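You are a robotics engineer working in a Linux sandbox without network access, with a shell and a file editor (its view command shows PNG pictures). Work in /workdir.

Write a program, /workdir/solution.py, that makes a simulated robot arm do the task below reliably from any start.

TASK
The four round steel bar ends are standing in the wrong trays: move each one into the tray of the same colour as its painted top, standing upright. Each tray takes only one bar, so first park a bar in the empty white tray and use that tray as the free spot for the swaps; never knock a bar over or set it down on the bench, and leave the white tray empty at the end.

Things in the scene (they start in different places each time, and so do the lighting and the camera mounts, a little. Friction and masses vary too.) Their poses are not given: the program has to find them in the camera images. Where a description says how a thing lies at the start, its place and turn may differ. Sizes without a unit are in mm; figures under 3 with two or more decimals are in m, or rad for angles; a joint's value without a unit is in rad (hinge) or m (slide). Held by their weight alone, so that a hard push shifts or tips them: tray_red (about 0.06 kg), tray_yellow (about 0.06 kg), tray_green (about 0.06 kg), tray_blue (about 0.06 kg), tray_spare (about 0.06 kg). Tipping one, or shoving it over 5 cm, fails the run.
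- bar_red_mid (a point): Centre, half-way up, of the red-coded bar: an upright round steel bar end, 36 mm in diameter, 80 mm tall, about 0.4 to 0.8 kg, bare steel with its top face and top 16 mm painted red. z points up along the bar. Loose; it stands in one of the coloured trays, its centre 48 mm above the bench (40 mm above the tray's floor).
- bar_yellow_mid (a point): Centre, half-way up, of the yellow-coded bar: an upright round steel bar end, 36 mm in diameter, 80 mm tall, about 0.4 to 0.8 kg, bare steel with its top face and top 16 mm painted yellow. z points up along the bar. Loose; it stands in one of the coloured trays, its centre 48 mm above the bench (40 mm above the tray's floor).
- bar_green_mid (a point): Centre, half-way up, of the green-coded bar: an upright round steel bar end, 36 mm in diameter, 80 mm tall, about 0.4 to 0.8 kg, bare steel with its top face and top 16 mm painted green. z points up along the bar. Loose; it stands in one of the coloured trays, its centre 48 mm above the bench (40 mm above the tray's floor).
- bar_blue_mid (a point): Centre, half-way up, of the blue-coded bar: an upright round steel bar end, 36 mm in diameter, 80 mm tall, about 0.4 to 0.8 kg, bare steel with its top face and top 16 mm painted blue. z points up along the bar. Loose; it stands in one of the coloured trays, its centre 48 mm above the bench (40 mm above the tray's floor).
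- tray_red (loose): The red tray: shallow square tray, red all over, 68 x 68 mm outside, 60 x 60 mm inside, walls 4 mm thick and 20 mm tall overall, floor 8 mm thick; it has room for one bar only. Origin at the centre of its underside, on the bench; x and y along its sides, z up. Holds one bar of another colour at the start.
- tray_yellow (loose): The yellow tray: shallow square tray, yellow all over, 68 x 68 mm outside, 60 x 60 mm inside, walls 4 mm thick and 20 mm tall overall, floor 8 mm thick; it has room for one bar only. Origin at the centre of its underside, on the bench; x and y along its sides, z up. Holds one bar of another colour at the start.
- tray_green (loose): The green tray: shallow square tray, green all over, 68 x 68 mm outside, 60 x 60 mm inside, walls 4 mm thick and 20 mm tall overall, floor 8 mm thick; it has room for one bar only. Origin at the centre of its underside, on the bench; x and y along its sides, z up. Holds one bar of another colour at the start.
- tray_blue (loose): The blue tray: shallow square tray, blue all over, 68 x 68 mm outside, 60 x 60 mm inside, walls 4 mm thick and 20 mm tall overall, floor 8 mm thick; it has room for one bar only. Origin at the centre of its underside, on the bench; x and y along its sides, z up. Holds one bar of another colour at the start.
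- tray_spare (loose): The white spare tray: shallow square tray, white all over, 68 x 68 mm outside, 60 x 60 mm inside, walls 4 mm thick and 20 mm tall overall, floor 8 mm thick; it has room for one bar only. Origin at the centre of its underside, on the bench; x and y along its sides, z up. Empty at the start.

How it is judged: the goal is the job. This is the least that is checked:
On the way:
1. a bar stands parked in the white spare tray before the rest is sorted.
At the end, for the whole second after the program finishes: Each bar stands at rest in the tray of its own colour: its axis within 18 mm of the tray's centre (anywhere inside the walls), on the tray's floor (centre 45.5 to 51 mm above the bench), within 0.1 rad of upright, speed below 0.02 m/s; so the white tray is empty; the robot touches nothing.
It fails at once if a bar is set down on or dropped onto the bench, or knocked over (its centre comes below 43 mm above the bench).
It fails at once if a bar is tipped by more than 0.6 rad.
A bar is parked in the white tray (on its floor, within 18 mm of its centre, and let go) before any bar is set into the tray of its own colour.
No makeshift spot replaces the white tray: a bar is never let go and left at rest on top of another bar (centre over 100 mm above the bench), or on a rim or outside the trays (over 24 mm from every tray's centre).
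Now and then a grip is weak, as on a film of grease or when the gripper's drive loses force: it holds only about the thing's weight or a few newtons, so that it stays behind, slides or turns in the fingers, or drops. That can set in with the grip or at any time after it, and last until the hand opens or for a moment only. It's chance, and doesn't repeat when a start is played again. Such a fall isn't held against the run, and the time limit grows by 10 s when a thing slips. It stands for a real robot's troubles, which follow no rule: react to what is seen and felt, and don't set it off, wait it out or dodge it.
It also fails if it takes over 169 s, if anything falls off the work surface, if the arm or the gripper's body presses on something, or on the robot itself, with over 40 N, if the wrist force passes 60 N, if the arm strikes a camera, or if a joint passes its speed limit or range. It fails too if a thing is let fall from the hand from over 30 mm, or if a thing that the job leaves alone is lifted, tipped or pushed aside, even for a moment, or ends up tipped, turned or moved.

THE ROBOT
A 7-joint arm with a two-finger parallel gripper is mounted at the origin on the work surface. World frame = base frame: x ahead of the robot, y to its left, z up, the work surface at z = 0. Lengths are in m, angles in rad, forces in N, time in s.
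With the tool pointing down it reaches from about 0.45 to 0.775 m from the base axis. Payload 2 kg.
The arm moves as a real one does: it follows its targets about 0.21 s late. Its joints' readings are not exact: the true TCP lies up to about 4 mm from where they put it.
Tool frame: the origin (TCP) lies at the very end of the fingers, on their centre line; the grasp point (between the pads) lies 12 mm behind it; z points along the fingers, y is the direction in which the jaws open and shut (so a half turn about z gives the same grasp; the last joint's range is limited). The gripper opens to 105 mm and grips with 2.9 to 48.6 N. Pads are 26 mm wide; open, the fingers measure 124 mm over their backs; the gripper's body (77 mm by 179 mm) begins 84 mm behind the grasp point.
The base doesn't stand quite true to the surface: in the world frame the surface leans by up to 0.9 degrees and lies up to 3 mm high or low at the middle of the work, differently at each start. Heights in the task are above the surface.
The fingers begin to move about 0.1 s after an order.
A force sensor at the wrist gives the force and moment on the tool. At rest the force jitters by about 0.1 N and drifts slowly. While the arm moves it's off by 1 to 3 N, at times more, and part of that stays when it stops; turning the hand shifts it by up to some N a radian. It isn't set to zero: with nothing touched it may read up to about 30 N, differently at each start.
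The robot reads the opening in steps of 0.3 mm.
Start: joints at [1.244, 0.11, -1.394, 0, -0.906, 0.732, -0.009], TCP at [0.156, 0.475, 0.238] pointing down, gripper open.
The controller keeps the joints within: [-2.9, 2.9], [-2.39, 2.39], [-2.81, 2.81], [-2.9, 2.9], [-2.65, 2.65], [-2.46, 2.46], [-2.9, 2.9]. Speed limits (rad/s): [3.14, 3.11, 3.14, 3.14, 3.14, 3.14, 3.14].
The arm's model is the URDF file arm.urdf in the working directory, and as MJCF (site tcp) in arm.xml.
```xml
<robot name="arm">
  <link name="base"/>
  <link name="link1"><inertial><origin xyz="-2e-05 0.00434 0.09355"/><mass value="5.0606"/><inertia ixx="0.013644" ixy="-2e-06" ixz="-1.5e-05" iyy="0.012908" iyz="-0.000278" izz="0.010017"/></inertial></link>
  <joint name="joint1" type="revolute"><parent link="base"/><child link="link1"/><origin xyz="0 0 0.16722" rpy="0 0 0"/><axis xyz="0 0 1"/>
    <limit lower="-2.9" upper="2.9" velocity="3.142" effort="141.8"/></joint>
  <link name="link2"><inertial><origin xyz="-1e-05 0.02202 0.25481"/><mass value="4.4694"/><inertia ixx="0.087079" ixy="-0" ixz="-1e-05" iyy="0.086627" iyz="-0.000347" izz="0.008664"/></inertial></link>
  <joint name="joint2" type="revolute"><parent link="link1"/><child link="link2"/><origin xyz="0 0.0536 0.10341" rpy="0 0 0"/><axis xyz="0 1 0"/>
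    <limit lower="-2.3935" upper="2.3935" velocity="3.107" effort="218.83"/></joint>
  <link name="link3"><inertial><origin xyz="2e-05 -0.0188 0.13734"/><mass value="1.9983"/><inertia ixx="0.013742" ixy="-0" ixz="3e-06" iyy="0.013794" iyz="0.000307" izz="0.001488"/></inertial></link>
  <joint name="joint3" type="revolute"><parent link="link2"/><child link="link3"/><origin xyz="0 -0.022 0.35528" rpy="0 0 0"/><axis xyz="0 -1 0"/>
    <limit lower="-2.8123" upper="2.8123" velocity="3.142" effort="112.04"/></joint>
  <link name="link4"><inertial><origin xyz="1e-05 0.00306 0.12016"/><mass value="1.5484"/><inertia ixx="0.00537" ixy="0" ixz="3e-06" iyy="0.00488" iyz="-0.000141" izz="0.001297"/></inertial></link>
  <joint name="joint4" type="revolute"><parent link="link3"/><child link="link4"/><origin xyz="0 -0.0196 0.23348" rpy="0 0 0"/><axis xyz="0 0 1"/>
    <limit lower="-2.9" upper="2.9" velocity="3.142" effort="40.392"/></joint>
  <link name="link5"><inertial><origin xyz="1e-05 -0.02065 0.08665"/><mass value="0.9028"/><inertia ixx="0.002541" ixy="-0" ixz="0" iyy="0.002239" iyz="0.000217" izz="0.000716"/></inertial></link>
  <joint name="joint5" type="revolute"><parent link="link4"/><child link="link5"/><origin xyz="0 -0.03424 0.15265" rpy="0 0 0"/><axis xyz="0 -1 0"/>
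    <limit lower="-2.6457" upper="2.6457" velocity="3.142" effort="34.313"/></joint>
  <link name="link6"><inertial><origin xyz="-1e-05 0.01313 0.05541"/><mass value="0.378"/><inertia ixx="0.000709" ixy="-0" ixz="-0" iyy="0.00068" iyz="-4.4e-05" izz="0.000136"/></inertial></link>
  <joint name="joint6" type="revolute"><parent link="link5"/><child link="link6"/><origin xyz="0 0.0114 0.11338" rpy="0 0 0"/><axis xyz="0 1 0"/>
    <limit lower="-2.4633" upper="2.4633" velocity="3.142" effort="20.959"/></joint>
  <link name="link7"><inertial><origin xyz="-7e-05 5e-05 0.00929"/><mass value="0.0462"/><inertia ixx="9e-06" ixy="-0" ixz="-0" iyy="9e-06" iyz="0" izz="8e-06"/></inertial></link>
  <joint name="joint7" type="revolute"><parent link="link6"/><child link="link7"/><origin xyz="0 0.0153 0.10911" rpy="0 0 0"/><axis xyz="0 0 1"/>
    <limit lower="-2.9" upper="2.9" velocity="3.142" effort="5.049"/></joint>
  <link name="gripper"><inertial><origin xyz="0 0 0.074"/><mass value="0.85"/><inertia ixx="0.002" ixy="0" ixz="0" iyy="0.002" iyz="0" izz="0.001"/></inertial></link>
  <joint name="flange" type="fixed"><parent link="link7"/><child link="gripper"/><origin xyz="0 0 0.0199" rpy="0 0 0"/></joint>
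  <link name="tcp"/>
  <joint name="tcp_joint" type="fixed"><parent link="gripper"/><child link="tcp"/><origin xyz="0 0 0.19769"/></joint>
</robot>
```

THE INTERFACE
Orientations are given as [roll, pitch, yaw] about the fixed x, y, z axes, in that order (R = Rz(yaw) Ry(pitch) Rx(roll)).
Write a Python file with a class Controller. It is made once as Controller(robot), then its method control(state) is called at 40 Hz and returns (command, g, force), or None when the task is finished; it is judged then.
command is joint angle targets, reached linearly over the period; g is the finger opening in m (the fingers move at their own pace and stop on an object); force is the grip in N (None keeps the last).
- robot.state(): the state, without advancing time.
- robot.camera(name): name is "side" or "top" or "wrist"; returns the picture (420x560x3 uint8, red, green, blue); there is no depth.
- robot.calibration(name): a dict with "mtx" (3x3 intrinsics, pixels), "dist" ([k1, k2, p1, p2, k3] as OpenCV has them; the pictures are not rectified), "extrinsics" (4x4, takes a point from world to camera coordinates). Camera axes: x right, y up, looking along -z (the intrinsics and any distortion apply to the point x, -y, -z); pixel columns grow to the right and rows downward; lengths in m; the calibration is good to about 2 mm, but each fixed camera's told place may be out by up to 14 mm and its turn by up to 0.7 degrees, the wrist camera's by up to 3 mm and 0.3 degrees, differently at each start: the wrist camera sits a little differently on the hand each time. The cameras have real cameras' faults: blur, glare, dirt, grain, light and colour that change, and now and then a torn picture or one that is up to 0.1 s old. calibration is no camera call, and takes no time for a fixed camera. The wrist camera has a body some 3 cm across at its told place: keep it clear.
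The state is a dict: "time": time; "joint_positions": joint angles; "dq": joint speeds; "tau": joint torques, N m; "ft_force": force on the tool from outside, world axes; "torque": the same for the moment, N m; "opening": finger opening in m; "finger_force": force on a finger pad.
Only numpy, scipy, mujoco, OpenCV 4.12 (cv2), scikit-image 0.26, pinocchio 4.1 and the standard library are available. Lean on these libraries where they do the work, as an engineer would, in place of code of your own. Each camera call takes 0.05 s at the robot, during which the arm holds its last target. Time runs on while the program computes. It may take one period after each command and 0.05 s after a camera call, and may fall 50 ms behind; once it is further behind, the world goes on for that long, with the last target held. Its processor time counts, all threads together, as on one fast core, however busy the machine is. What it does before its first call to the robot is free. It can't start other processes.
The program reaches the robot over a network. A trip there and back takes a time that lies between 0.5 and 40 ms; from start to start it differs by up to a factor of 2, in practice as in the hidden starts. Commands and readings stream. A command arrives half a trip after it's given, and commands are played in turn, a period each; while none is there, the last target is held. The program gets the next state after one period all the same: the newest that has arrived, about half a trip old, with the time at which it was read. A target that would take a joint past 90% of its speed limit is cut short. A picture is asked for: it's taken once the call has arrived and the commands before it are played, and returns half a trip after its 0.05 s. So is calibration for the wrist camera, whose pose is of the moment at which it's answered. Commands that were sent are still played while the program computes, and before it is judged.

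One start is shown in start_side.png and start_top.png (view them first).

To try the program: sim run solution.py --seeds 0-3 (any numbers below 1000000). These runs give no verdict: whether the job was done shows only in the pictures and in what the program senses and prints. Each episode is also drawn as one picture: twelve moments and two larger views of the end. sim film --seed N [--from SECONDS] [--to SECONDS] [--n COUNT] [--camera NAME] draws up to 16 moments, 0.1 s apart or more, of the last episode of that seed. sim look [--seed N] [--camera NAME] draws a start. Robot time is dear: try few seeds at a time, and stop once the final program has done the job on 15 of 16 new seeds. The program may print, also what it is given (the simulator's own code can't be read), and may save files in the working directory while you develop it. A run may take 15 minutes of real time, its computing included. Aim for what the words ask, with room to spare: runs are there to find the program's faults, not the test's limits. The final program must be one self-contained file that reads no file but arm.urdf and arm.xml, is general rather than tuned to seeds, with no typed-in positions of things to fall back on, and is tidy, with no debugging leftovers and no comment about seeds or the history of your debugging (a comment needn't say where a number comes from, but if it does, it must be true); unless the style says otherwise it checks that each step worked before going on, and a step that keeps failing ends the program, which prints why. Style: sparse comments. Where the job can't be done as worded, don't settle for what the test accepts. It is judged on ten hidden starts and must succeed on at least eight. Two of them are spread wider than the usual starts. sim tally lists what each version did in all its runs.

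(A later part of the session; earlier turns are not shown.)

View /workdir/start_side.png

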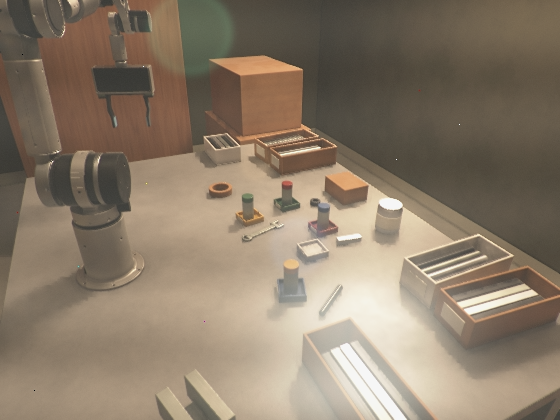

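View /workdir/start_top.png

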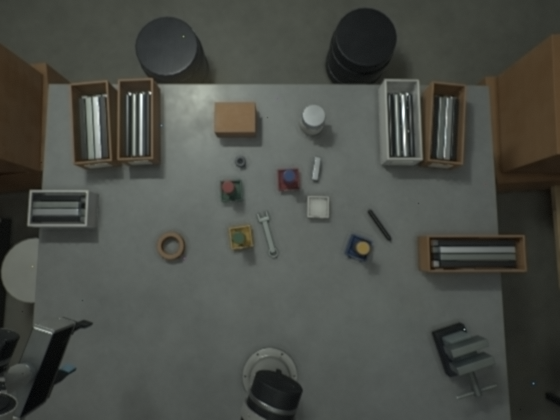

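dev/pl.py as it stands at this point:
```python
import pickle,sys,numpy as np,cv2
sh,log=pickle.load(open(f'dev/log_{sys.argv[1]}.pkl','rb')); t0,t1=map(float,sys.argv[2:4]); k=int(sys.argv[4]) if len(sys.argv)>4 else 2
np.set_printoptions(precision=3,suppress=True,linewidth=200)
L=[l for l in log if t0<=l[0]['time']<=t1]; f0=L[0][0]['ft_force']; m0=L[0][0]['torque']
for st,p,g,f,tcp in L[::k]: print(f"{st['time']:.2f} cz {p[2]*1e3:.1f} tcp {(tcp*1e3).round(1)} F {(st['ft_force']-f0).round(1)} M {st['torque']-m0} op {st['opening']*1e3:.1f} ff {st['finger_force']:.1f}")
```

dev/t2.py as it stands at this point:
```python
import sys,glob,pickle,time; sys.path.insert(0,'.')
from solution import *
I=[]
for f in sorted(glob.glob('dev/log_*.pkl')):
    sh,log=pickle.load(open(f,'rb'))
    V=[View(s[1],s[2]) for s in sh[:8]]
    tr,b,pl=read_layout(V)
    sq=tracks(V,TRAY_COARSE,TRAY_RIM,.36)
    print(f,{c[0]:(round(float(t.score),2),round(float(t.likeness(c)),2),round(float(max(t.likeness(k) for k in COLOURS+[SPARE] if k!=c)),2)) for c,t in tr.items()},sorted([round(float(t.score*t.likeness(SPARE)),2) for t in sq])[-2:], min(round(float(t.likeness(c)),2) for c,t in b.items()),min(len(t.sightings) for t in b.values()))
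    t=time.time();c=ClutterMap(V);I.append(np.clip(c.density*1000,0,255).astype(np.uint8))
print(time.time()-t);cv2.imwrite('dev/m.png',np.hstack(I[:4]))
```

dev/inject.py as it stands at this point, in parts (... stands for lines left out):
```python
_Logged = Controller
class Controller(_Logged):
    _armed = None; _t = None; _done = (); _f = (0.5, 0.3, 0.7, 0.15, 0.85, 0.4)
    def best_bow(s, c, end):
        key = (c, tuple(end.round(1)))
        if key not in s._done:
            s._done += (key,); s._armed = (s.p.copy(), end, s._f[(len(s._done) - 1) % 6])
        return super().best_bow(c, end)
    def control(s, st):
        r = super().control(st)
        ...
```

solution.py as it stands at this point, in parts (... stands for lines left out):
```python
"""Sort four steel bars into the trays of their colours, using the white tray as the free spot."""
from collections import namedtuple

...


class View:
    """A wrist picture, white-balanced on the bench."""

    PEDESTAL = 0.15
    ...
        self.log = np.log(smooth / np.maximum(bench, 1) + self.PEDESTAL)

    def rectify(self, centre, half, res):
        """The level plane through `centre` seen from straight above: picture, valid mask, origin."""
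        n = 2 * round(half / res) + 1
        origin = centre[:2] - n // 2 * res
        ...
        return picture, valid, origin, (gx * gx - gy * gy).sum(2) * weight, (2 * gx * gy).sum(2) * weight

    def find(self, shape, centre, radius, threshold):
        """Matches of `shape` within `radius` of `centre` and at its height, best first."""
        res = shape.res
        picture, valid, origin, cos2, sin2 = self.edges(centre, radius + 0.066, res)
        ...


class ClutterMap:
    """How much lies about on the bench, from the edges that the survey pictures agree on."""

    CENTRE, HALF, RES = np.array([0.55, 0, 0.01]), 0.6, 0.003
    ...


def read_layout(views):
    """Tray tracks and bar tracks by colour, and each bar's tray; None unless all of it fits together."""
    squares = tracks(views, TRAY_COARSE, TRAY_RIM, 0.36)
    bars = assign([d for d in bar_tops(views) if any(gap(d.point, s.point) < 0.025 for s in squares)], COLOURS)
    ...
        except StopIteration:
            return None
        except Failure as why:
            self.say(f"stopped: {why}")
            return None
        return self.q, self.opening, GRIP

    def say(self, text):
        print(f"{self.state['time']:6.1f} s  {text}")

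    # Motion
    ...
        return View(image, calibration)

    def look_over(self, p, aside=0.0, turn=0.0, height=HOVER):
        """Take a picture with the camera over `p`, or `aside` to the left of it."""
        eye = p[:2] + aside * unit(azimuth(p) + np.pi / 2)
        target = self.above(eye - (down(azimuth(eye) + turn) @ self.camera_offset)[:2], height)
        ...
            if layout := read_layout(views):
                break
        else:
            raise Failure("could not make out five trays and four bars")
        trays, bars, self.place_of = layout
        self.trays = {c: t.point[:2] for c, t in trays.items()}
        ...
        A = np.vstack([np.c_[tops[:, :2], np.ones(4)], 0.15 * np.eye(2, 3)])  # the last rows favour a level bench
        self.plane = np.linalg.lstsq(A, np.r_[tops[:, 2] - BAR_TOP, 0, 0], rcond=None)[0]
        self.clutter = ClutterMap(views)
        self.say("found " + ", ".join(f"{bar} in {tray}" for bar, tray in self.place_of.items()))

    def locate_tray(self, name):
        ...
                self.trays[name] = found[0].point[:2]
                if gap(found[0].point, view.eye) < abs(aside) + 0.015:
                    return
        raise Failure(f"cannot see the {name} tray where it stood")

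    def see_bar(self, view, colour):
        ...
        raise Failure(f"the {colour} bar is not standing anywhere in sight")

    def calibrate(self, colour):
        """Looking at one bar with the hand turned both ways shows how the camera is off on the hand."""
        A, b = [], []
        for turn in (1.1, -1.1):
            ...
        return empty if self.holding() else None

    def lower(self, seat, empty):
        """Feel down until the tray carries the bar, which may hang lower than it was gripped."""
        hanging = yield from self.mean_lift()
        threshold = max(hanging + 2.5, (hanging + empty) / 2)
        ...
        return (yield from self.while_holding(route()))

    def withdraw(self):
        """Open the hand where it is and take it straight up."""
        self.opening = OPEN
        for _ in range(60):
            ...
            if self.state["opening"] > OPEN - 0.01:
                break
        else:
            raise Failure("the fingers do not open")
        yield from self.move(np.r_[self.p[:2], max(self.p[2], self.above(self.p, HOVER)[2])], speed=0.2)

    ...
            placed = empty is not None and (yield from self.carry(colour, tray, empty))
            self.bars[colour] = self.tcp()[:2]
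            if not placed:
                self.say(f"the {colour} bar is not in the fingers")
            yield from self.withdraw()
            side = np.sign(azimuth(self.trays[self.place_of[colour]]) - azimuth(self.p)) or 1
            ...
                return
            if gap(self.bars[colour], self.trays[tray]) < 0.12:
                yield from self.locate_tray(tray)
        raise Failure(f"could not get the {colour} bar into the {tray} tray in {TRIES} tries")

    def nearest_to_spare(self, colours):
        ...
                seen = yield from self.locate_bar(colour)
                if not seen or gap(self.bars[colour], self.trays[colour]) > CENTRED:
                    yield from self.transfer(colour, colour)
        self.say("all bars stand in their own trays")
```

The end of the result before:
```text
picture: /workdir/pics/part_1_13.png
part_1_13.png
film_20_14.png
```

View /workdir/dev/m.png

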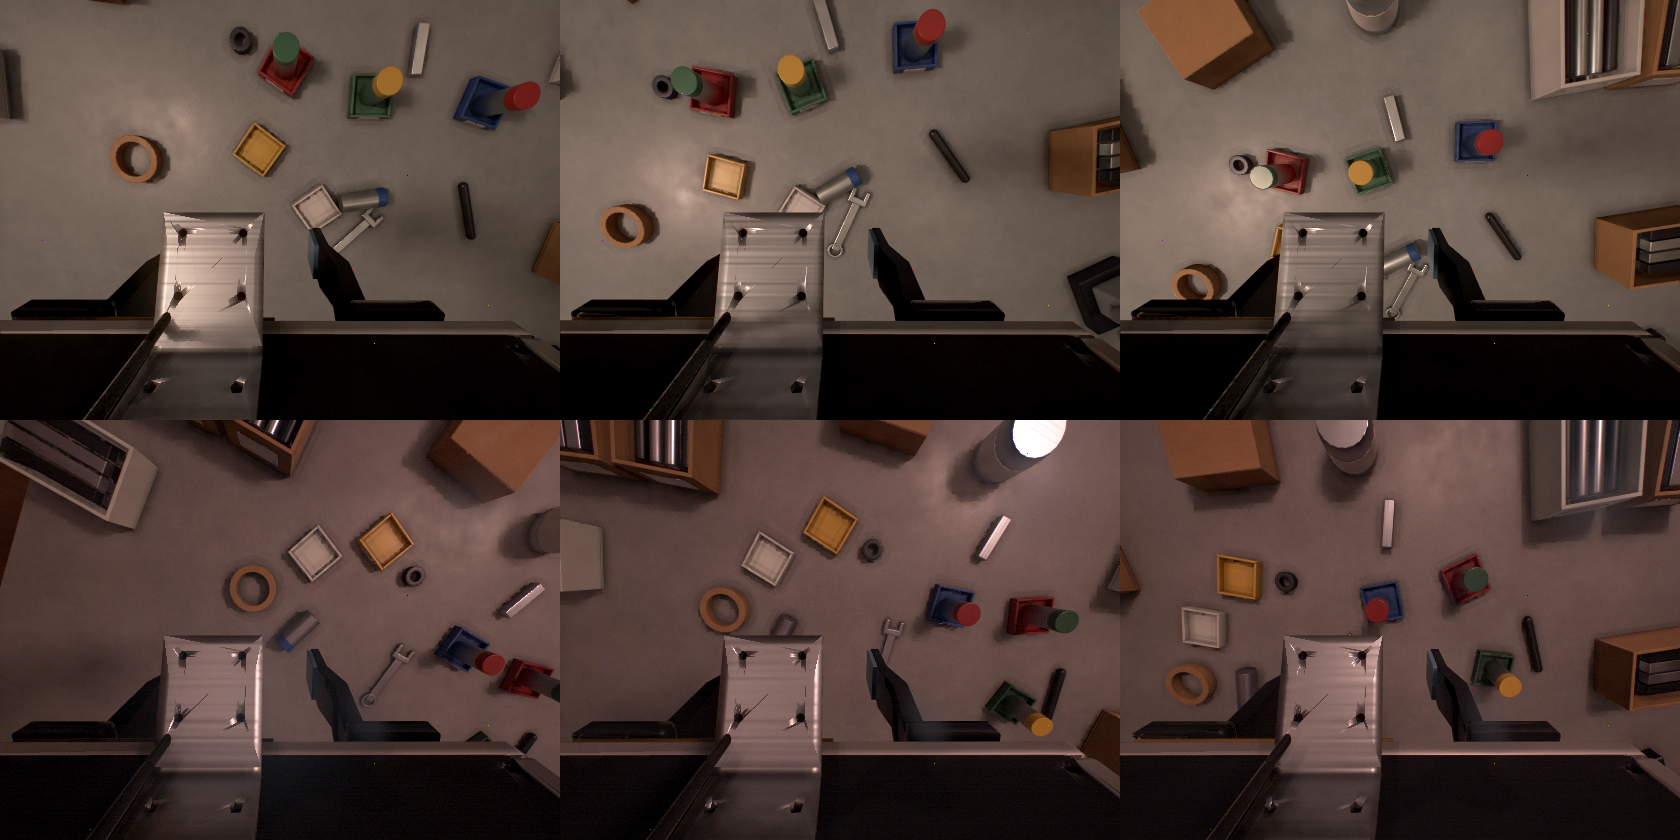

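```bash
cd /workdir; sim film --seed 14 --from 24.9 --to 26.0 --n 12 --camera side; python3 dev/pl.py 3824 24.8 25.5 1
```

View /workdir/pics/part_2_14.png

```text
picture: /workdir/pics/part_2_14.png
24.81 cz 168.9 tcp [550.9 127.4 173.6] F [0. 0. 0.] M [0. 0. 0.] op 35.3 ff 45.0
24.83 cz 168.9 tcp [547.1 128.2 173.6] F [ 0.3  0.1 -0.5] M [ 0.011  0.011 -0.012] op 35.3 ff 45.0
24.86 cz 168.8 tcp [543.8 129.7 173.6] F [ 0.5 -0.  -0.2] M [ 0.017  0.02  -0.012] op 35.3 ff 45.0
24.88 cz 168.8 tcp [541.  131.6 173.6] F [0.1 0.1 0.2] M [-0.03   0.038 -0.   ] op 35.3 ff 45.0
24.91 cz 168.8 tcp [538.9 134.2 173.5] F [-0.3  0.2  0.2] M [0.02  0.044 0.014] op 35.3 ff 45.0
24.93 cz 168.8 tcp [537.4 137.5 173.3] F [ 0.2  0.5 -0.1] M [ 0.016  0.042 -0.011] op 35.3 ff 45.0
24.96 cz 168.8 tcp [536.6 141.2 173.1] F [ 1.   0.9 -0.6] M [ 0.04  -0.037 -0.008] op 35.9 ff 2.9
24.98 cz 168.8 tcp [535.7 145.3 172.9] F [2.1 1.3 0.7] M [ 0.086 -0.19   0.006] op 35.9 ff 2.9
25.01 cz 168.8 tcp [534.8 149.7 172.4] F [0.8 1.3 0.3] M [0.051 0.005 0.005] op 35.9 ff 2.9
25.03 cz 168.8 tcp [534.5 154.5 171.8] F [ 0.   0.9 -0.9] M [0.079 0.133 0.002] op 35.9 ff 2.9
25.06 cz 168.8 tcp [535.1 159.8 171.4] F [0.6 1.3 4.3] M [ 0.167 -0.077 -0.01 ] op 36.8 ff 0.0
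25.08 cz 168.8 tcp [536.3 165.2 171.3] F [1.4 1.9 3.6] M [ 0.169 -0.062  0.007] op 37.1 ff 0.0
25.11 cz 168.8 tcp [538.  170.8 171.4] F [0.9 1.3 4.5] M [ 0.17  -0.087 -0.005] op 37.4 ff 0.0
25.13 cz 168.8 tcp [540.2 176.5 171.5] F [0.8 0.9 4.1] M [ 0.179 -0.092 -0.009] op 37.8 ff 0.0
25.16 cz 168.8 tcp [542.7 182.3 171.6] F [1.3 1.2 4.4] M [ 0.178 -0.108  0.009] op 37.8 ff 0.0
25.18 cz 168.8 tcp [545.4 188.  171.7] F [1.3 1.6 4.5] M [ 0.194 -0.113 -0.004] op 37.8 ff 0.0
25.21 cz 168.8 tcp [548.3 193.7 171.7] F [0.7 1.7 4.3] M [ 0.191 -0.137 -0.015] op 36.8 ff 0.0
25.23 cz 168.8 tcp [551.2 199.4 171.6] F [1.5 2.2 4.2] M [ 0.212 -0.124  0.005] op 34.3 ff 0.0
25.26 cz 168.8 tcp [554.1 204.9 171.5] F [1.6 2.3 3.8] M [ 0.214 -0.136 -0.003] op 30.9 ff 0.0
25.28 cz 168.8 tcp [556.9 210.2 171.4] F [1.8 2.1 3.9] M [ 0.215 -0.126 -0.01 ] op 27.1 ff 0.0
25.31 cz 168.8 tcp [559.8 215.4 171.3] F [2.4 2.2 4.5] M [ 0.215 -0.144 -0.005] op 23.4 ff 0.0
25.33 cz 168.8 tcp [562.5 220.3 171.1] F [2.1 1.6 4.3] M [ 0.226 -0.161  0.01 ] op 19.0 ff 0.0
25.36 cz 168.8 tcp [565.2 224.9 171. ] F [1.7 1.3 3.7] M [ 0.239 -0.142 -0.001] op 15.0 ff 0.0
25.38 cz 168.8 tcp [567.6 229.3 170.8] F [1.3 1.4 3.7] M [ 0.225 -0.169  0.002] op 10.6 ff 0.0
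25.41 cz 168.8 tcp [569.8 233.1 170.6] F [1.8 1.8 3.9] M [ 0.256 -0.16   0.004] op 11.9 ff 0.0
25.43 cz 168.8 tcp [571.7 236.4 170.4] F [2.  2.  4.1] M [ 0.241 -0.175  0.002] op 14.4 ff 0.0
25.46 cz 168.8 tcp [573.3 239.2 170.2] F [2.  2.  4.2] M [ 0.245 -0.162 -0.003] op 17.8 ff 0.0
25.48 cz 168.8 tcp [574.4 241.4 170. ] F [2.  1.9 4.3] M [ 0.226 -0.166  0.001] op 21.5 ff 0.0
```

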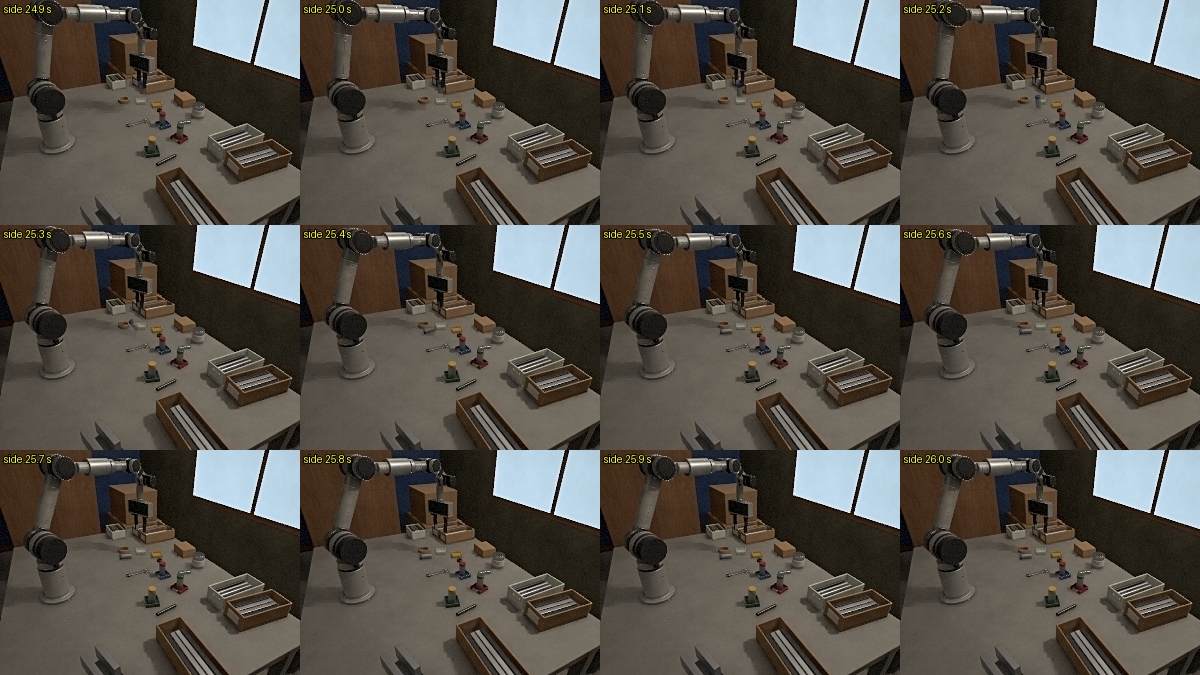

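```bash
cd /workdir; cp dev/log_61701.pkl dev/ly_a.pkl; cp dev/log_3824.pkl dev/ly_b.pkl; python3 dev/pl.py 22218 63.5 70 1 | awk '$NF<44 && $NF>0' | sed -n '1,3p;$p'
cat > solution.py <<'E'
"""Sort four steel bars into the trays of their colours, using the white tray as the free spot."""
from collections import namedtuple
from itertools import product

import cv2
import mujoco
import numpy as np
from scipy.optimize import linear_sum_assignment
from scipy.spatial.transform import Rotation

cv2.setNumThreads(1)

DT = 0.025
HUES = {"red": 0, "yellow": 43, "green": 140, "blue": 220}
COLOURS = list(HUES)
SPARE = "white"

BAR_RADIUS, BAR_LENGTH, PAINT_LENGTH = 0.018, 0.080, 0.016
TRAY_HALF, TRAY_RIM, TRAY_FLOOR = 0.034, 0.020, 0.008
BAR_TOP = TRAY_FLOOR + BAR_LENGTH

OPEN, NARROW, GRIP = 0.080, 0.056, 45.0
GRASP_DEPTH = 0.042  # fingertips below the top of a standing bar
HOVER, SURVEY = 0.135, 0.27  # fingertip heights
CARRY = 0.125  # height of a carried bar's foot
CENTRED = 0.008
TRIES = 5
UP = np.array([0.0, 0.0, 1.0])

# Points on the gripper's body, its camera and the wrist, in the tool frame.
HAND = np.array([*product((-0.039, 0, 0.039), np.linspace(-0.09, 0.09, 10), (-0.09, -0.12, -0.15, -0.18)),
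                 *product((-0.065, -0.09), (-0.035, 0, 0.02), (-0.14, -0.19)),
                 *product((-0.05, 0.05), (-0.05, 0, 0.05), (-0.22, -0.26))])

Pose = namedtuple("Pose", "p turn tilt")
Grasp = namedtuple("Grasp", "pose opening foot upright_tilt")
Sighting = namedtuple("Sighting", "point angle score rgb eye")


class Failure(Exception):
    pass


def unit(angle):
    return np.array([np.cos(angle), np.sin(angle)])


def azimuth(p):
    return np.arctan2(p[1], p[0])


def wrap(angle):
    return (angle + np.pi) % (2 * np.pi) - np.pi


def gap(a, b):
    return np.linalg.norm(a[:2] - b[:2])


def attitude(p, turn=0.0, tilt=0.0):
    """Tool pointing down with its camera away from the base, then turned, then tilted about the jaws' axis."""
    return Rotation.from_euler("ZXY", [azimuth(p) + turn + np.pi, np.pi, tilt]).as_matrix()


def swing(start, end, n, bow=0.0):
    """Rows [x, y, z, turn, tilt] of an eased path that swings about the base, bent sideways by `bow`."""
    u = 0.5 - 0.5 * np.cos(np.linspace(0, np.pi, n + 1))
    a, b = (np.array([np.hypot(*v.p[:2]), azimuth(v.p), v.p[2], v.turn, v.tilt]) for v in (start, end))
    polar = a + u[:, None] * (b - a)
    bend = np.outer(bow * np.sin(np.pi * u), unit(azimuth(end.p - start.p) + np.pi / 2))
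    return np.c_[(polar[:, 0] * unit(polar[:, 1])).T + bend, polar[:, 2:]]


def duration(path, speed, accel):
    scaled, n = path * [1, 1, 1, 0.25, 0.4], len(path) - 1
    v, a = (np.linalg.norm(np.diff(scaled, k, axis=0), axis=1).max() * n ** k for k in (1, 2))
    return max(v / speed, np.sqrt(a / accel))


class Kinematics:
    def __init__(self, posture):
        self.model = mujoco.MjModel.from_xml_path("arm.xml")
        self.data = mujoco.MjData(self.model)
        self.posture = posture.copy()

    def forward(self, q):
        self.data.qpos[:] = q
        mujoco.mj_kinematics(self.model, self.data)
        return self.data.site_xpos[0].copy(), self.data.site_xmat[0].reshape(3, 3).copy()

    def inverse(self, pose, q):
        q, J, R = q.copy(), np.zeros((6, 7)), attitude(*pose)
        for _ in range(3):
            p_now, R_now = self.forward(q)
            mujoco.mj_comPos(self.model, self.data)
            mujoco.mj_jacSite(self.model, self.data, J[:3], J[3:], 0)
            error = np.r_[pose.p - p_now, Rotation.from_matrix(R @ R_now.T).as_rotvec()]
            pull = 0.05 * (self.posture - q) * [0, 1, 1, 1, 1, 1, 0]
            q += pull + J.T @ np.linalg.solve(J @ J.T + 1e-6 * np.eye(6), error - J @ pull)
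        return q

    def can_follow(self, poses, q):
        """Whether the arm gets through these poses smoothly and well within its joint ranges."""
        for start, end in zip(poses, poses[1:]):
            for row in swing(start, end, 25)[1:]:
                q, last = self.inverse(Pose(row[:3], *row[3:]), q), q
                if (np.abs(q - last).max() > 0.4 or (np.abs(q) > self.model.jnt_range[:, 1] - 0.25).any()
                        or np.linalg.norm(self.forward(q)[0] - row[:3]) > 0.002):
                    return False
        return True


def segment(a, b, n=20):
    """Points along a straight edge and the angle of its normal."""
    a, b = np.array(a), np.array(b)
    return np.linspace(a, b, n), np.full(n, azimuth(b - a) + np.pi / 2)


def join(edges):
    return tuple(np.concatenate(part) for part in zip(*edges))


def turned(points, angle):
    return points @ np.array([unit(angle), unit(angle + np.pi / 2)])


def circle_outline(radius):
    normals = np.linspace(0, 2 * np.pi, 120, endpoint=False)
    return radius * unit(normals).T, normals


def square_outline(half):
    """The middle of each side is left out, as a ring would match it too."""
    points, normals = join(segment((half, 0.3 * half * s), (half, 0.92 * half * s)) for s in (1, -1))
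    return join((turned(points, a), normals + a) for a in np.arange(4) * np.pi / 2)


def patch(x0, x1, half_width):
    return np.array([*product(np.linspace(x0, x1, 30), np.linspace(-half_width, half_width, 30))])


def splat(points, weights, res):
    n = int(np.abs(points).max() / res) + 2
    wx, wy = (np.clip(1 - np.abs(np.arange(-n, n + 1) - points[:, [i]] / res), 0, 1) for i in (0, 1))
    return np.float32((wy.T * weights) @ wx / len(points))


class Shape:
    """Matched filters for a level outline, one per angle; its colour is read at the `swatch` points."""

    def __init__(self, outline, swatch, angles, res, unpainted=None):
        points, normals = outline
        self.swatch, self.angles, self.res = swatch, angles, res
        self.kernels = [[splat(turned(points, a), w, res) for w in unit(2 * (normals + a))] for a in angles]
        if unpainted is not None:
            self.paint_kernels = [[splat(turned(p, a), 1, res) for p in (swatch, unpainted)] for a in angles]

    @classmethod
    def tray(cls, res, turns):
        return cls(square_outline(TRAY_HALF), square_outline(0.030)[0], np.arange(turns) * np.pi / 2 / turns, res)

    @classmethod
    def bar_top(cls, res):
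        return cls(circle_outline(BAR_RADIUS), circle_outline(0.010)[0], [0.0], res)

    @classmethod
    def lying_bar(cls, res, turns):
        r, end, band = BAR_RADIUS, BAR_LENGTH / 2, BAR_LENGTH / 2 - PAINT_LENGTH
        outline = join([segment((-end, y), (end, y), 80) for y in (r, -r)]
                       + [segment((x, -r), (x, r), 36) for x in (-end, band, end)])
        bare = np.vstack([patch(-end, band - 0.004, r), patch(end + 0.007, end + 0.012, r)]
                         + [patch(band, end, 0.003) + [0, y] for y in (r + 0.007, -r - 0.007)])
        return cls(outline, patch(band + 0.003, end - 0.003, r - 0.004), np.arange(turns) * 2 * np.pi / turns, res, bare)


TRAY_COARSE, TRAY_FINE = Shape.tray(0.002, 18), Shape.tray(0.001, 30)
TOP_COARSE, TOP_FINE = Shape.bar_top(0.002), Shape.bar_top(0.001)
LYING_COARSE, LYING_FINE = Shape.lying_bar(0.002, 36), Shape.lying_bar(0.001, 120)
SURROUND = circle_outline(0.060)[0]
OPPONENT = np.float32([[0.35, 0.35, 0.35], [1, -1, 0], [0.58, 0.58, -1.15]])


def likeness(rgb, colour):
    """How much bench-relative colours look like the named one, from 0 to 1."""
    hsv = cv2.cvtColor(np.float32(rgb).reshape(1, -1, 3), cv2.COLOR_RGB2HSV)
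    hue, saturation, value = np.moveaxis(hsv.reshape(rgb.shape), -1, 0)
    if colour == SPARE:
        return np.clip(1.3 - saturation / 0.2, 0, 1) * np.clip((value - 0.7) / 0.5, 0, 1)
    off = (hue - HUES[colour] + 180) % 360 - 180
    spread = 45 if colour in ("green", "blue") else 20
    return np.exp(-0.5 * (off / spread) ** 2) * np.minimum(saturation / 0.3, 1)


def has_colour(rgb, colour):
    return max(COLOURS, key=lambda c: likeness(rgb, c)) == colour and likeness(rgb, colour) > 0.15


class View:
    """A wrist picture, white-balanced on the bench."""

    PEDESTAL = 0.15

    def __init__(self, image, calibration):
        extrinsics = np.diag([1.0, -1, -1, 1]) @ calibration["extrinsics"]
        self.projection = calibration["mtx"] @ extrinsics[:3]
        self.eye = np.linalg.inv(extrinsics)[:3, 3]
        self.clear = np.zeros(image.shape[:2], np.uint8)
        self.clear[2:205, 2:-2] = 1  # the gripper hides the rest
        smooth = cv2.GaussianBlur(np.float32(cv2.medianBlur(image, 3)), (0, 0), 0.6)
        bench = np.median(smooth[:205:3, ::3].reshape(-1, 3), axis=0)
        self.log = np.log(smooth / np.maximum(bench, 1) + self.PEDESTAL)

    def rectify(self, centre, half, res):
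        """The level plane through `centre` seen from straight above: picture, valid mask, origin."""
        n = 2 * round(half / res) + 1
        origin = centre[:2] - n // 2 * res
        H = self.projection @ [[res, 0, origin[0]], [0, res, origin[1]], [0, 0, centre[2]], [0, 0, 1]]
        picture = cv2.warpPerspective(self.log, H, (n, n), flags=cv2.INTER_LINEAR | cv2.WARP_INVERSE_MAP,
                                      borderMode=cv2.BORDER_REPLICATE)
        valid = cv2.warpPerspective(self.clear, H, (n, n), flags=cv2.INTER_NEAREST | cv2.WARP_INVERSE_MAP)
        return picture, valid, origin

    @staticmethod
    def edges(picture, valid, res):
        """The direction of each edge as (cos 2a, sin 2a), fading where the edge is weak."""
        channels = cv2.transform(picture, OPPONENT)
        gx, gy = cv2.Scharr(channels, -1, 1, 0) / 32, cv2.Scharr(channels, -1, 0, 1) / 32
        weight = valid / ((gx * gx + gy * gy).sum(2) + np.float32(25 * res) ** 2)
        return (gx * gx - gy * gy).sum(2) * weight, (2 * gx * gy).sum(2) * weight

    def find(self, shape, centre, radius, threshold, paint=None):
        """Matches of `shape` within `radius` of `centre` and at its height, best first."""
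        res = shape.res
        picture, valid, origin = self.rectify(centre, radius + 0.066, res)
        colours = np.exp(picture) - self.PEDESTAL + 1e-3
        cos2, sin2 = self.edges(picture, valid, res)
        scores = np.array([cv2.filter2D(cos2, -1, c) + cv2.filter2D(sin2, -1, s) for c, s in shape.kernels])
        if paint:
            painted = np.float32(likeness(colours, paint) * valid)
            contrast = [cv2.filter2D(painted, -1, on) - cv2.filter2D(painted, -1, off) for on, off in shape.paint_kernels]
            scores = np.sqrt(np.clip(scores, 0, 1) * np.clip(contrast, 0, 1))
        best = scores.max(0)
        peaks = (best == cv2.dilate(best, np.ones((21, 21), np.uint8))) & (best > threshold)

        def colour_at(pixels):
            u, v = np.round(pixels).astype(int).T
            samples = colours[v, u][valid[v, u] > 0]
            return np.median(samples, axis=0) if len(samples) else np.ones(3)

        found = []
        for y, x in np.argwhere(peaks):
            if gap(origin + res * np.array([x, y]), centre) > radius:
                continue
            m = cv2.moments(np.clip(best[y - 3:y + 4, x - 3:x + 4] - 0.9 * best[y, x], 0, None))
            pixel = np.array([x - 3 + m["m10"] / m["m00"], y - 3 + m["m01"] / m["m00"]])
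            angle = shape.angles[scores[:, y, x].argmax()]
            rgb = colour_at(turned(shape.swatch, angle) / res + pixel) / colour_at(SURROUND / res + pixel)
            found.append(Sighting(np.r_[origin + res * pixel, centre[2]], angle, float(best[y, x]), rgb, self.eye))
        return sorted(found, key=lambda s: -s.score)


class ClutterMap:
    """How much lies about on the bench, from the edges that the survey pictures agree on."""

    CENTRE, HALF, RES = np.array([0.55, 0, 0.01]), 0.6, 0.003

    def __init__(self, views):
        total, count = 0, 1e-3
        for view in views:
            picture, valid, self.origin = view.rectify(self.CENTRE, self.HALF, self.RES)
            total, count = total + np.hypot(*view.edges(picture, valid, self.RES)), count + np.float32(valid)
        self.density = cv2.GaussianBlur(np.clip(total / count - 0.15, 0, 1), (0, 0), BAR_RADIUS / self.RES)

    def at(self, points):
        u, v = np.clip((points[:, :2] - self.origin) / self.RES, 0, len(self.density) - 1).astype(int).T
        return self.density[v, u]


class Track:
    """Sightings of one thing from several places, triangulated."""

    def __init__(self, sightings):
        self.sightings = sightings
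        self.weights = np.array([(s.score - 0.3) ** 2 for s in sightings])
        self.score = sum(s.score for s in sightings[:3]) / 3
        A = np.diag([0, 0, 2e-4])
        b = A @ sightings[0].point
        for s, w in zip(sightings, self.weights):
            ray = (s.point - s.eye) / np.linalg.norm(s.point - s.eye)
            across = w * (np.eye(3) - np.outer(ray, ray))
            A, b = A + across, b + across @ s.point
        self.point = np.linalg.solve(A, b)

    def merit(self, colour):
        return self.score * np.average([likeness(s.rgb, colour) for s in self.sightings], weights=self.weights)


def tracks(views, shape, height, threshold, paint=None):
    loose = [s for v in views for s in v.find(shape, np.r_[v.eye[:2], height], 0.25, threshold, paint)]
    loose.sort(key=lambda s: -s.score)
    found = []
    while loose:
        first = loose[0].point
        found.append(Track([s for s in loose if gap(s.point, first) < 0.018]))
        loose = [s for s in loose if gap(s.point, first) >= 0.018]
    return [t for t in found if 0.3 < np.hypot(*t.point[:2]) < 0.82]


def assign(candidates, colours):
    if not candidates:
        return {}
    merit = np.array([[t.merit(c) for t in candidates] for c in colours])
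    rows, columns = linear_sum_assignment(merit, maximize=True)
    return {colours[r]: candidates[c] for r, c in zip(rows, columns) if merit[r, c] > 0.03}


def bar_tops(views):
    return [t for t in tracks(views, TOP_COARSE, BAR_TOP, 0.55) if abs(t.point[2] - BAR_TOP) < 0.025]


def read_layout(views):
    """Tray tracks and bar tracks by colour, and each bar's tray; None unless all of it fits together."""
    squares = tracks(views, TRAY_COARSE, TRAY_RIM, 0.36)
    bars = assign([d for d in bar_tops(views) if any(gap(d.point, s.point) < 0.025 for s in squares)], COLOURS)
    under = {c: max((s for s in squares if gap(s.point, bar.point) < 0.025), key=lambda s: s.score)
             for c, bar in bars.items()}
    trays = assign(list(set(under.values())), COLOURS)
    trays.update(assign([s for s in squares if all(gap(s.point, t.point) > 0.065 for t in trays.values())], [SPARE]))
    if len(trays) < 5 or trays[SPARE].merit(SPARE) < 0.25:
        return None
    place_of = {c: next(name for name, t in trays.items() if t is s) for c, s in under.items()}
    return None if any(c == name for c, name in place_of.items()) else (trays, bars, place_of)


class Controller:
    def __init__(self, robot):
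        self.robot = robot
        self.state = robot.state()
        self.q = np.array(self.state["joint_positions"])
        self.kin = Kinematics(self.q)
        p, R = self.kin.forward(self.q)
        self.pose = Pose(p, wrap(azimuth(-R[:, 0]) - azimuth(p)), 0.0)
        self.camera_offset = R.T @ (np.linalg.inv(robot.calibration("wrist")["extrinsics"])[:3, 3] - p)
        self.camera_error = np.zeros(3)
        self.opening = OPEN
        self.plane = np.zeros(3)
        self.clutter = None
        self.trays, self.bars, self.place_of, self.lying = {}, {}, {}, {}
        self.fallen = False
        self.job = self.sort()

    def control(self, state):
        self.state = state
        try:
            next(self.job)
        except StopIteration:
            return None
        except Failure as why:
            self.say(f"stopped: {why}")
            return None
        return self.q, self.opening, GRIP

    def say(self, text):
        print(f"{self.state['time']:6.1f} s  {text}")

    # Motion

    def tcp(self):
        return self.kin.forward(self.state["joint_positions"])[0]

    def above(self, p, height):
        return np.r_[p[:2], self.plane @ [p[0], p[1], 1] + height]

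    def at_height(self, z):
        return self.pose._replace(p=np.r_[self.pose.p[:2], z])

    def aim(self, pose):
        self.pose = pose
        self.q = self.kin.inverse(pose, self.q)

    def wait(self, seconds):
        for _ in range(round(seconds / DT)):
            yield

    def settle(self):
        for _ in range(40):
            if np.linalg.norm(self.tcp() - self.pose.p) < 0.0015 and np.abs(self.state["dq"]).max() < 0.02:
                return
            yield

    def move(self, pose, speed=0.4, accel=1.3, bow=0.0):
        n = int(duration(swing(self.pose, pose, 30, bow), speed, accel) / DT) + 1
        for row in swing(self.pose, pose, n, bow)[1:]:
            self.aim(Pose(row[:3], *row[3:]))
            yield

    def upward_force(self, ticks=6):
        total = 0.0
        for _ in range(ticks):
            total += self.state["ft_force"][2]
            yield
        return total / ticks

    # Seeing

    def snap(self):
        yield from self.settle()
        yield from self.wait(0.1)
        image, calibration = self.robot.camera("wrist"), self.robot.calibration("wrist")
        yield
        return View(image, calibration)

    def look_over(self, p, aside=0.0, turn=0.0, height=HOVER):
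        """Take a picture with the camera over `p`, or `aside` to the left of it."""
        eye = p[:2] + aside * unit(azimuth(p) + np.pi / 2)
        target = eye - (attitude(eye, turn) @ self.camera_offset)[:2]
        target = np.clip(np.hypot(*target), 0.3, 0.76) * unit(azimuth(target))
        yield from self.move(Pose(self.above(target, height), azimuth(eye) - azimuth(target) + turn, 0.0))
        return (yield from self.snap())

    def sweep(self, stagger=0.0):
        views = []
        for radius, angles in ((0.395, (0.6, 0.2, -0.2, -0.6)), (0.56, (-0.5, -0.17, 0.17, 0.5))):
            for angle in np.add(angles, stagger):
                yield from self.move(Pose(np.r_[radius * unit(angle), SURVEY], 0.0, 0.0), speed=0.55, accel=2)
                views.append((yield from self.snap()))
        return views

    def survey(self):
        views = []
        for stagger in (0.0, 0.17, -0.17):
            views += yield from self.sweep(stagger)
            if layout := read_layout(views):
                break
        else:
            raise Failure("could not make out five trays and four bars")
        trays, bars, self.place_of = layout
        self.trays = {c: t.point[:2] for c, t in trays.items()}
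        self.bars = {c: b.point[:2] for c, b in bars.items()}
        tops = np.array([b.point for b in bars.values()])
        A = np.vstack([np.c_[tops[:, :2], np.ones(4)], 0.15 * np.eye(2, 3)])  # the last rows favour a level bench
        self.plane = np.linalg.lstsq(A, np.r_[tops[:, 2] - BAR_TOP, 0, 0], rcond=None)[0]
        self.clutter = ClutterMap(views)
        self.say("found " + ", ".join(f"{bar} in {tray}" for bar, tray in self.place_of.items()))

    def locate_tray(self, name):
        for aside in (0.0, 0.0, 0.03, -0.03):
            view = yield from self.look_over(self.trays[name], aside)
            found = view.find(TRAY_FINE, self.above(self.trays[name], TRAY_RIM), 0.055, 0.55)
            if found:
                self.trays[name] = found[0].point[:2]
                if gap(found[0].point, view.eye) < abs(aside) + 0.015:
                    return
        raise Failure(f"cannot see the {name} tray where it stood")

    def see_top(self, view, colour):
        for s in view.find(TOP_FINE, self.above(self.bars[colour], BAR_TOP), 0.035, 0.66):
            if has_colour(s.rgb, colour):
                self.bars[colour] = s.point[:2]
                self.lying.pop(colour, None)
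                return True
        return False

    def locate_standing(self, colour, asides=(0.0, 0.1, -0.1)):
        if gap(self.bars[colour], self.trays[colour]) < TRAY_HALF:
            asides = [a for a in asides if a]  # from straight above, the top blends into its own tray
        for aside in asides:
            if self.see_top((yield from self.look_over(self.bars[colour], aside)), colour):
                return True
        return False

    def locate_lying(self, colour, track):
        rest = track.point[2] - self.above(track.point, 0)[2]
        height = BAR_RADIUS if rest < BAR_RADIUS + 0.008 else min(rest, BAR_RADIUS + TRAY_RIM)
        view = yield from self.look_over(track.point)
        for s in view.find(LYING_FINE, self.above(track.point, height), 0.03, 0.5, colour):
            if has_colour(s.rgb, colour):
                self.bars[colour], self.lying[colour] = s.point[:2], s
                self.say(f"the {colour} bar lies on its side")
                return True
        return False

    def search_bar(self, colour):
        """Find a bar that has fallen: first about the place where it was lost, then all over."""
        self.fallen = True
        inside = self.bars[colour] - 0.05 * unit(azimuth(self.bars[colour]))
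        views = []
        for aside in (0.08, -0.08):
            views.append((yield from self.look_over(inside, aside, height=SURVEY)))
        for everywhere in (False, True):
            if everywhere:
                views = yield from self.sweep()
            tops = [t for t in bar_tops(views) if len(t.sightings) > 1]
            if top := assign([t for t in tops if has_colour(t.sightings[0].rgb, colour)], [colour]).get(colour):
                self.bars[colour] = top.point[:2]
                if (yield from self.locate_standing(colour)):
                    return
            sides = tracks(views, LYING_COARSE, BAR_RADIUS, 0.42, colour)
            for side in sorted(sides, key=lambda t: -t.merit(colour))[:2]:
                if (yield from self.locate_lying(colour, side)):
                    return
        raise Failure(f"the {colour} bar is nowhere in sight")

    def calibrate(self, colour):
        """Looking at one bar with the hand turned both ways shows how the camera is off on the hand."""
        A, b = [], []
        for turn in (1.1, -1.1):
            if self.see_top((yield from self.look_over(self.bars[colour], turn=turn)), colour):
                A.append(np.c_[np.eye(2), attitude(*self.pose)[:2, :2]])
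                b.append(self.bars[colour])
        if len(A) < 2:
            self.say("could not check the camera's mount; using its calibration as told")
            return
        self.camera_error[:2] = np.clip(np.linalg.solve(np.vstack(A), np.concatenate(b))[2:], -0.006, 0.006)

    def corrected(self, p):
        return p[:2] - (attitude(p) @ self.camera_error)[:2]

    # Planning

    def other_bars(self, colour):
        return np.array([p for c, p in self.bars.items() if c != colour])

    def in_a_tray(self, p):
        return any(gap(p, centre) < TRAY_HALF - BAR_RADIUS for centre in self.trays.values())

    def room(self, colour, pose):
        """Clearance of the hand from the other bars and from clutter, taken as taller at the edge of the work."""
        points = pose.p + HAND @ attitude(*pose).T
        z = points[:, 2] - self.above(pose.p, 0)[2]
        beside = np.linalg.norm(points[:, None, :2] - self.other_bars(colour), axis=2).min(1) - BAR_RADIUS
        outer = (np.hypot(points[:, 0], points[:, 1]) > 0.73) | (np.abs(points[:, 1]) > 0.42)
        clutter = (self.clutter.at(points) > 0.03) * np.where(outer, 0.12, 0.04)
        return min(np.maximum(beside, z - BAR_TOP).min(), (z - clutter).min())

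    def standing_grasp(self, colour):
        """From above, turned as little as keeps the open fingers away from the other bars."""
        spot = self.corrected(self.bars[colour])

        def merit(turn):
            reach = (OPEN / 2 + 0.005) * unit(azimuth(spot) + turn + np.pi / 2)
            nearest = min(gap(spot + side * reach, p) for p in self.other_bars(colour) for side in (1, -1))
            return min(nearest, 0.05) - 0.002 * abs(turn)

        foot = self.above(spot, TRAY_FLOOR if self.in_a_tray(spot) else 0)
        pose = Pose(foot + (BAR_LENGTH - GRASP_DEPTH) * UP, max(np.linspace(-1.5, 1.5, 21), key=merit), 0.0)
        return Grasp(pose, OPEN, foot, 0.0), 0.0

    def lying_grasp(self, colour, tray):
        """With the hand leaning towards the painted end, so that a quarter turn stands the bar up.

        Returns the grasp and the turn of the hand at the tray."""
        seen = self.lying[colour]
        axis = np.r_[unit(seen.angle), 0]
        foot = np.r_[self.corrected(seen.point), seen.point[2]] - BAR_LENGTH / 2 * axis
        between_pads = foot + 0.05 * axis + 0.005 * UP
        options = []
        for lean, side in product(np.radians([25, 35, 45, 55]), (1, -1)):
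            p = between_pads - 0.012 * (np.cos(lean) * UP + np.sin(lean) * axis)
            pose = Pose(p, wrap(azimuth(side * axis) - azimuth(p)), side * lean)
            grasp = Grasp(pose, NARROW, foot, side * (lean - np.pi / 2))
            at_pick = self.room(colour, pose)
            for turn in np.linspace(-2.4, 2.4, 13):
                seat = self.seat(grasp, self.corrected(self.trays[tray]), turn)
                room = min(at_pick, self.room(colour, seat))
                if room > 0.006:
                    effort = 0.01 * abs(lean - 0.7) + 0.002 * abs(turn - pose.turn)
                    options.append((min(room, 0.025) - effort, grasp, seat))
        for _, grasp, seat in sorted(options, key=lambda o: -o[0])[:30]:
            high = grasp.pose._replace(p=self.above(grasp.pose.p, CARRY + 0.05))
            poses = [self.pose, high._replace(tilt=0.0), high, grasp.pose, high, high._replace(tilt=seat.tilt),
                     seat._replace(p=seat.p + CARRY * UP), seat]
            if self.kin.can_follow(poses, self.q):
                return grasp, seat.turn
        raise Failure(f"there is no room or reach to stand the {colour} bar up")

    def seat(self, grasp, spot, turn):
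        """The pose in which the gripped bar stands on a tray's floor at `spot`."""
        foot = attitude(*grasp.pose).T @ (grasp.foot - grasp.pose.p)
        p = self.above(spot, TRAY_FLOOR) - attitude(spot, turn, grasp.upright_tilt) @ foot
        return Pose(p, turn + azimuth(spot) - azimuth(p), grasp.upright_tilt)

    def best_bow(self, colour, start, end, pace):
        """The bend of the carrying path that spends least time over other things."""
        def cost(bow):
            path = swing(start, end, 50, bow)
            radius = np.hypot(path[:, 0], path[:, 1])
            nearest = np.linalg.norm(path[:, None, :2] - self.other_bars(colour), axis=2).min(1)
            risk = 8 * self.clutter.at(path) + 400 * np.clip(0.085 - nearest, 0, None)
            return duration(path, **pace) * np.mean(1 + risk + 50 * ((radius < 0.38) | (radius > 0.74)))

        return min(np.linspace(-0.2, 0.2, 41), key=cost)

    # Handling

    def holding(self):
        return 1.6 * BAR_RADIUS < self.state["opening"] < 2.5 * BAR_RADIUS

    def grip(self, grasp):
        """Close on the bar; returns the force reading with the hand empty, or None if it is not gripped."""
        pose = grasp.pose
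        self.opening = grasp.opening
        if pose.tilt:
            high = pose._replace(p=self.above(pose.p, CARRY + 0.05))
            yield from self.move(high._replace(tilt=0.0))
            yield from self.move(high)
        yield from self.move(pose._replace(p=pose.p + (0.045 if pose.tilt else 0.07) * UP), speed=0.3)
        yield from self.settle()
        free = self.state["ft_force"][2]
        for _ in self.move(pose, speed=0.04 if pose.tilt else 0.12):
            if self.state["ft_force"][2] - free > 8:
                self.aim(self.at_height(self.tcp()[2] + 0.002))
                break
            yield
        if self.pose.p[2] > pose.p[2] + 0.012:
            return None
        yield from self.settle()
        empty = yield from self.upward_force()
        self.opening = 0.0
        for _ in range(60):
            yield
            if self.holding() and self.state["finger_force"] > GRIP / 2:
                break
        yield from self.wait(0.15)
        return empty if self.holding() else None

    def lower(self, seat, empty):
        """Feel down until the tray carries the bar, which may hang lower than it was gripped."""
        yield from self.move(seat._replace(p=seat.p + GRASP_DEPTH * UP), speed=0.18, accel=0.6)
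        yield from self.settle()
        hanging = yield from self.upward_force()
        threshold = max(hanging + 2.5, (hanging + empty) / 2)
        while self.pose.p[2] > seat.p[2] - 0.02:
            speed = 0.03 if self.pose.p[2] > seat.p[2] + 0.008 else 0.012
            self.aim(self.at_height(self.pose.p[2] - speed * DT))
            yield
            if self.state["ft_force"][2] > threshold:
                self.aim(self.at_height(self.tcp()[2]))
                yield from self.wait(0.15)
                if (yield from self.upward_force()) > threshold - 0.5:
                    return
        if (yield from self.upward_force(20)) < hanging + 1:
            raise Failure("felt no floor under the bar")

    def carry(self, colour, tray, grasp, turn, empty):
        pace = dict(speed=0.28, accel=0.6)
        seat = self.seat(grasp, self.corrected(self.trays[tray]), turn)
        over = seat._replace(p=seat.p + (CARRY - TRAY_FLOOR) * UP)
        lifted = self.at_height(over.p[2])
        bow = 0.0 if seat.tilt else self.best_bow(colour, lifted, over, pace)
        weakest = GRIP
        for _ in self.move(lifted, speed=0.18, accel=0.6):
            weakest = min(weakest, self.state["finger_force"])
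            yield
        if weakest < 0.9 * GRIP and not seat.tilt and self.in_a_tray(grasp.foot):
            self.say(f"the grip on the {colour} bar feels weak; setting it back")
            seat = grasp.pose
        else:
            if seat.tilt:
                yield from self.move(lifted._replace(tilt=seat.tilt), **pace)
            yield from self.move(over, bow=bow, **pace)
            yield from self.wait(0.1)
        yield from self.lower(seat, empty)

    def withdraw(self):
        """Open the hand where it is and take it straight up."""
        self.opening = NARROW if self.pose.tilt else OPEN
        for _ in range(60):
            yield
            if self.state["opening"] > self.opening - 0.01:
                break
        else:
            raise Failure("the fingers do not open")
        z = self.above(self.pose.p, HOVER + 0.03 * abs(self.pose.tilt))[2]
        yield from self.move(self.at_height(max(z, self.pose.p[2])), speed=0.2)
        self.opening = OPEN
        if self.pose.tilt:
            yield from self.move(self.pose._replace(tilt=0.0))

    def attempt(self, colour, tray):
        """One try at moving a bar; leaves the hand clear and returns whether the bar was set down."""
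        grasp, turn = self.lying_grasp(colour, tray) if colour in self.lying else self.standing_grasp(colour)
        empty = yield from self.grip(grasp)
        held = empty is not None
        if held:
            for _ in self.carry(colour, tray, grasp._replace(pose=self.pose), turn, empty):
                if not (held := self.holding()):
                    break
                yield
        if not held:
            self.say(f"the {colour} bar is not in the fingers")
        self.bars[colour] = (self.tcp() - 0.012 * attitude(*self.pose)[:, 2])[:2]
        yield from self.withdraw()
        return held

    def transfer(self, colour, tray):
        yield from self.locate_tray(tray)
        if not (yield from self.locate_standing(colour)):
            yield from self.search_bar(colour)
        for _ in range(TRIES):
            yield from self.attempt(colour, tray)
            side = 0.1 if azimuth(self.trays[self.place_of[colour]]) > azimuth(self.pose.p) else -0.1
            asides = (side, -side) if gap(self.bars[colour], self.trays[tray]) < TRAY_HALF else (0.0, side)
            if not (self.in_a_tray(self.bars[colour]) and (yield from self.locate_standing(colour, asides))):
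                yield from self.search_bar(colour)
                yield from self.locate_tray(tray)
            offset = gap(self.bars[colour], self.trays[tray])
            if offset < CENTRED and colour not in self.lying:
                self.place_of[colour] = tray
                self.say(f"the {colour} bar stands in the {tray} tray, {1e3 * offset:.1f} mm off centre")
                return
        raise Failure(f"could not get the {colour} bar into the {tray} tray in {TRIES} tries")

    def nearest_to_spare(self, colours):
        return min(colours, key=lambda c: gap(self.bars[c], self.trays[SPARE]))

    def sort(self):
        yield from self.survey()
        yield from self.calibrate(self.nearest_to_spare(COLOURS))
        while wrong := [c for c in COLOURS if self.place_of[c] != c]:
            free = next(t for t in self.trays if t not in self.place_of.values())
            yield from self.transfer(self.nearest_to_spare(wrong) if free == SPARE else free, free)
        if self.fallen:  # a falling bar may have hit the others
            for colour in sorted(COLOURS, key=lambda c: azimuth(self.trays[c])):
                seen = yield from self.locate_standing(colour)
                if not seen or gap(self.bars[colour], self.trays[colour]) > CENTRED:
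                    yield from self.transfer(colour, colour)
        self.say("all bars stand in their own trays")
E
sed -i 's/see_bar/see_top/g; s/BAR_FINE/TOP_FINE/; s/s\.p\.copy()/s.pose.p.copy()/' dev/tail.py
sed -i 's/def best_bow(s, c, end)/def best_bow(s, c, st, e, pace)/; s/key = (c, tuple(end.round(1)))/end = e.p; key = (c, tuple(end.round(1)))/; s/s\.p\.copy()/s.pose.p.copy()/; s/best_bow(c, end)/best_bow(c, st, e, pace)/' dev/inject.py
cat > dev/t4.py <<'E'
import sys,glob,pickle,time; sys.path.insert(0,'.')
t=time.time()
from solution import *
print('import',time.time()-t)
np.set_printoptions(precision=3,suppress=True)
for f in ('a','b'):
    sh,log=pickle.load(open(f'dev/ly_{f}.pkl','rb'))
    V=[View(s[1],s[2]) for s in sh[-8:]]
    for c in COLOURS:
        t=time.process_time();T=tracks(V,LYING_COARSE,BAR_RADIUS,.35,c)
        print(f,c,round(time.process_time()-t,1),[(t.point,[round(s.score,2) for s in t.sightings],round(t.sightings[0].angle,2)) for t in sorted(T,key=lambda t:-t.merit(c))[:3]])
E
python3 dev/t4.py; python3 dev/t2.py 2>&1 | tail -3
```

```text
64.21 cz 46.8 tcp [593.3 338.1  46.9] F [-1.9  4.   0.9] M [ 0.116  0.026 -0.022] op 35.6 ff 21.8
66.13 cz 165.7 tcp [598.7 253.1 166.8] F [ 0.   0.6 -2.8] M [ 0.068 -0.009  0.009] op 35.3 ff 38.3
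66.13 cz 165.7 tcp [598.7 253.1 166.8] F [ 0.   0.6 -2.8] M [ 0.068 -0.009  0.009] op 35.3 ff 38.3
import 1.8145759105682373
a red 7.1 [(array([0.627, 0.094, 0.014]), [0.53, 0.49, 0.47], np.float64(5.76)), (array([ 0.641,  0.143, -0.001]), [0.49, 0.41, 0.36], np.float64(4.19)), (array([0.622, 0.02 , 0.004]), [0.42, 0.38, 0.37], np.float64(1.57))]
a yellow 6.8 [(array([0.492, 0.1  , 0.018]), [0.42, 0.41, 0.4], np.float64(1.05)), (array([0.464, 0.115, 0.017]), [0.4, 0.4, 0.36], np.float64(1.22)), (array([ 0.598, -0.065,  0.041]), [0.56, 0.52], np.float64(0.17))]
a green 6.7 [(array([0.622, 0.065, 0.022]), [0.55, 0.5, 0.35], np.float64(5.06)), (array([ 0.605, -0.087,  0.015]), [0.44, 0.43, 0.39], np.float64(3.14)), (array([ 0.601, -0.051,  0.012]), [0.43, 0.43, 0.4], np.float64(3.32))]
a blue 6.7 [(array([ 0.418, -0.091,  0.033]), [0.7, 0.69, 0.63], np.float64(5.06)), (array([ 0.435, -0.151,  0.035]), [0.54, 0.49, 0.47], np.float64(1.92)), (array([ 0.619, -0.25 ,  0.007]), [0.52, 0.46, 0.44], np.float64(6.11))]
b red 6.6 [(array([ 0.589, -0.248, -0.014]), [0.52, 0.49], np.float64(0.17)), (array([ 0.572, -0.083,  0.019]), [0.52, 0.47], np.float64(0.35)), (array([ 0.567, -0.242,  0.015]), [0.55, 0.39], np.float64(5.06))]
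b yellow 6.9 [(array([0.472, 0.324, 0.014]), [0.41, 0.4, 0.39], np.float64(1.75)), (array([0.637, 0.157, 0.038]), [0.47, 0.4], np.float64(1.22)), (array([0.66 , 0.176, 0.017]), [0.43, 0.42], np.float64(5.93))]
b green 6.6 [(array([ 0.591, -0.235,  0.026]), [0.5, 0.43, 0.41], np.float64(4.54)), (array([ 0.406, -0.274,  0.035]), [0.43, 0.38], np.float64(1.22)), (array([ 0.58 , -0.22 ,  0.018]), [0.47], np.float64(0.17))]
b blue 6.5 [(array([ 0.569, -0.075,  0.008]), [0.5, 0.46, 0.43, 0.42], np.float64(0.0)), (array([0.447, 0.214, 0.018]), [0.69, 0.69], np.float64(2.97)), (array([0.385, 0.23 , 0.017]), [0.54, 0.52], np.float64(6.11))]
    print(f,{c[0]:(round(float(t.score),2),round(float(t.likeness(c)),2),round(float(max(t.likeness(k) for k in COLOURS+[SPARE] if k!=c)),2)) for c,t in tr.items()},sorted([round(float(t.score*t.likeness(SPARE)),2) for t in sq])[-2:], min(round(float(t.likeness(c)),2) for c,t in b.items()),min(len(t.sightings) for t in b.values()))
                                                       ^^^^^^^^^^
AttributeError: 'Track' object has no attribute 'likeness'
```

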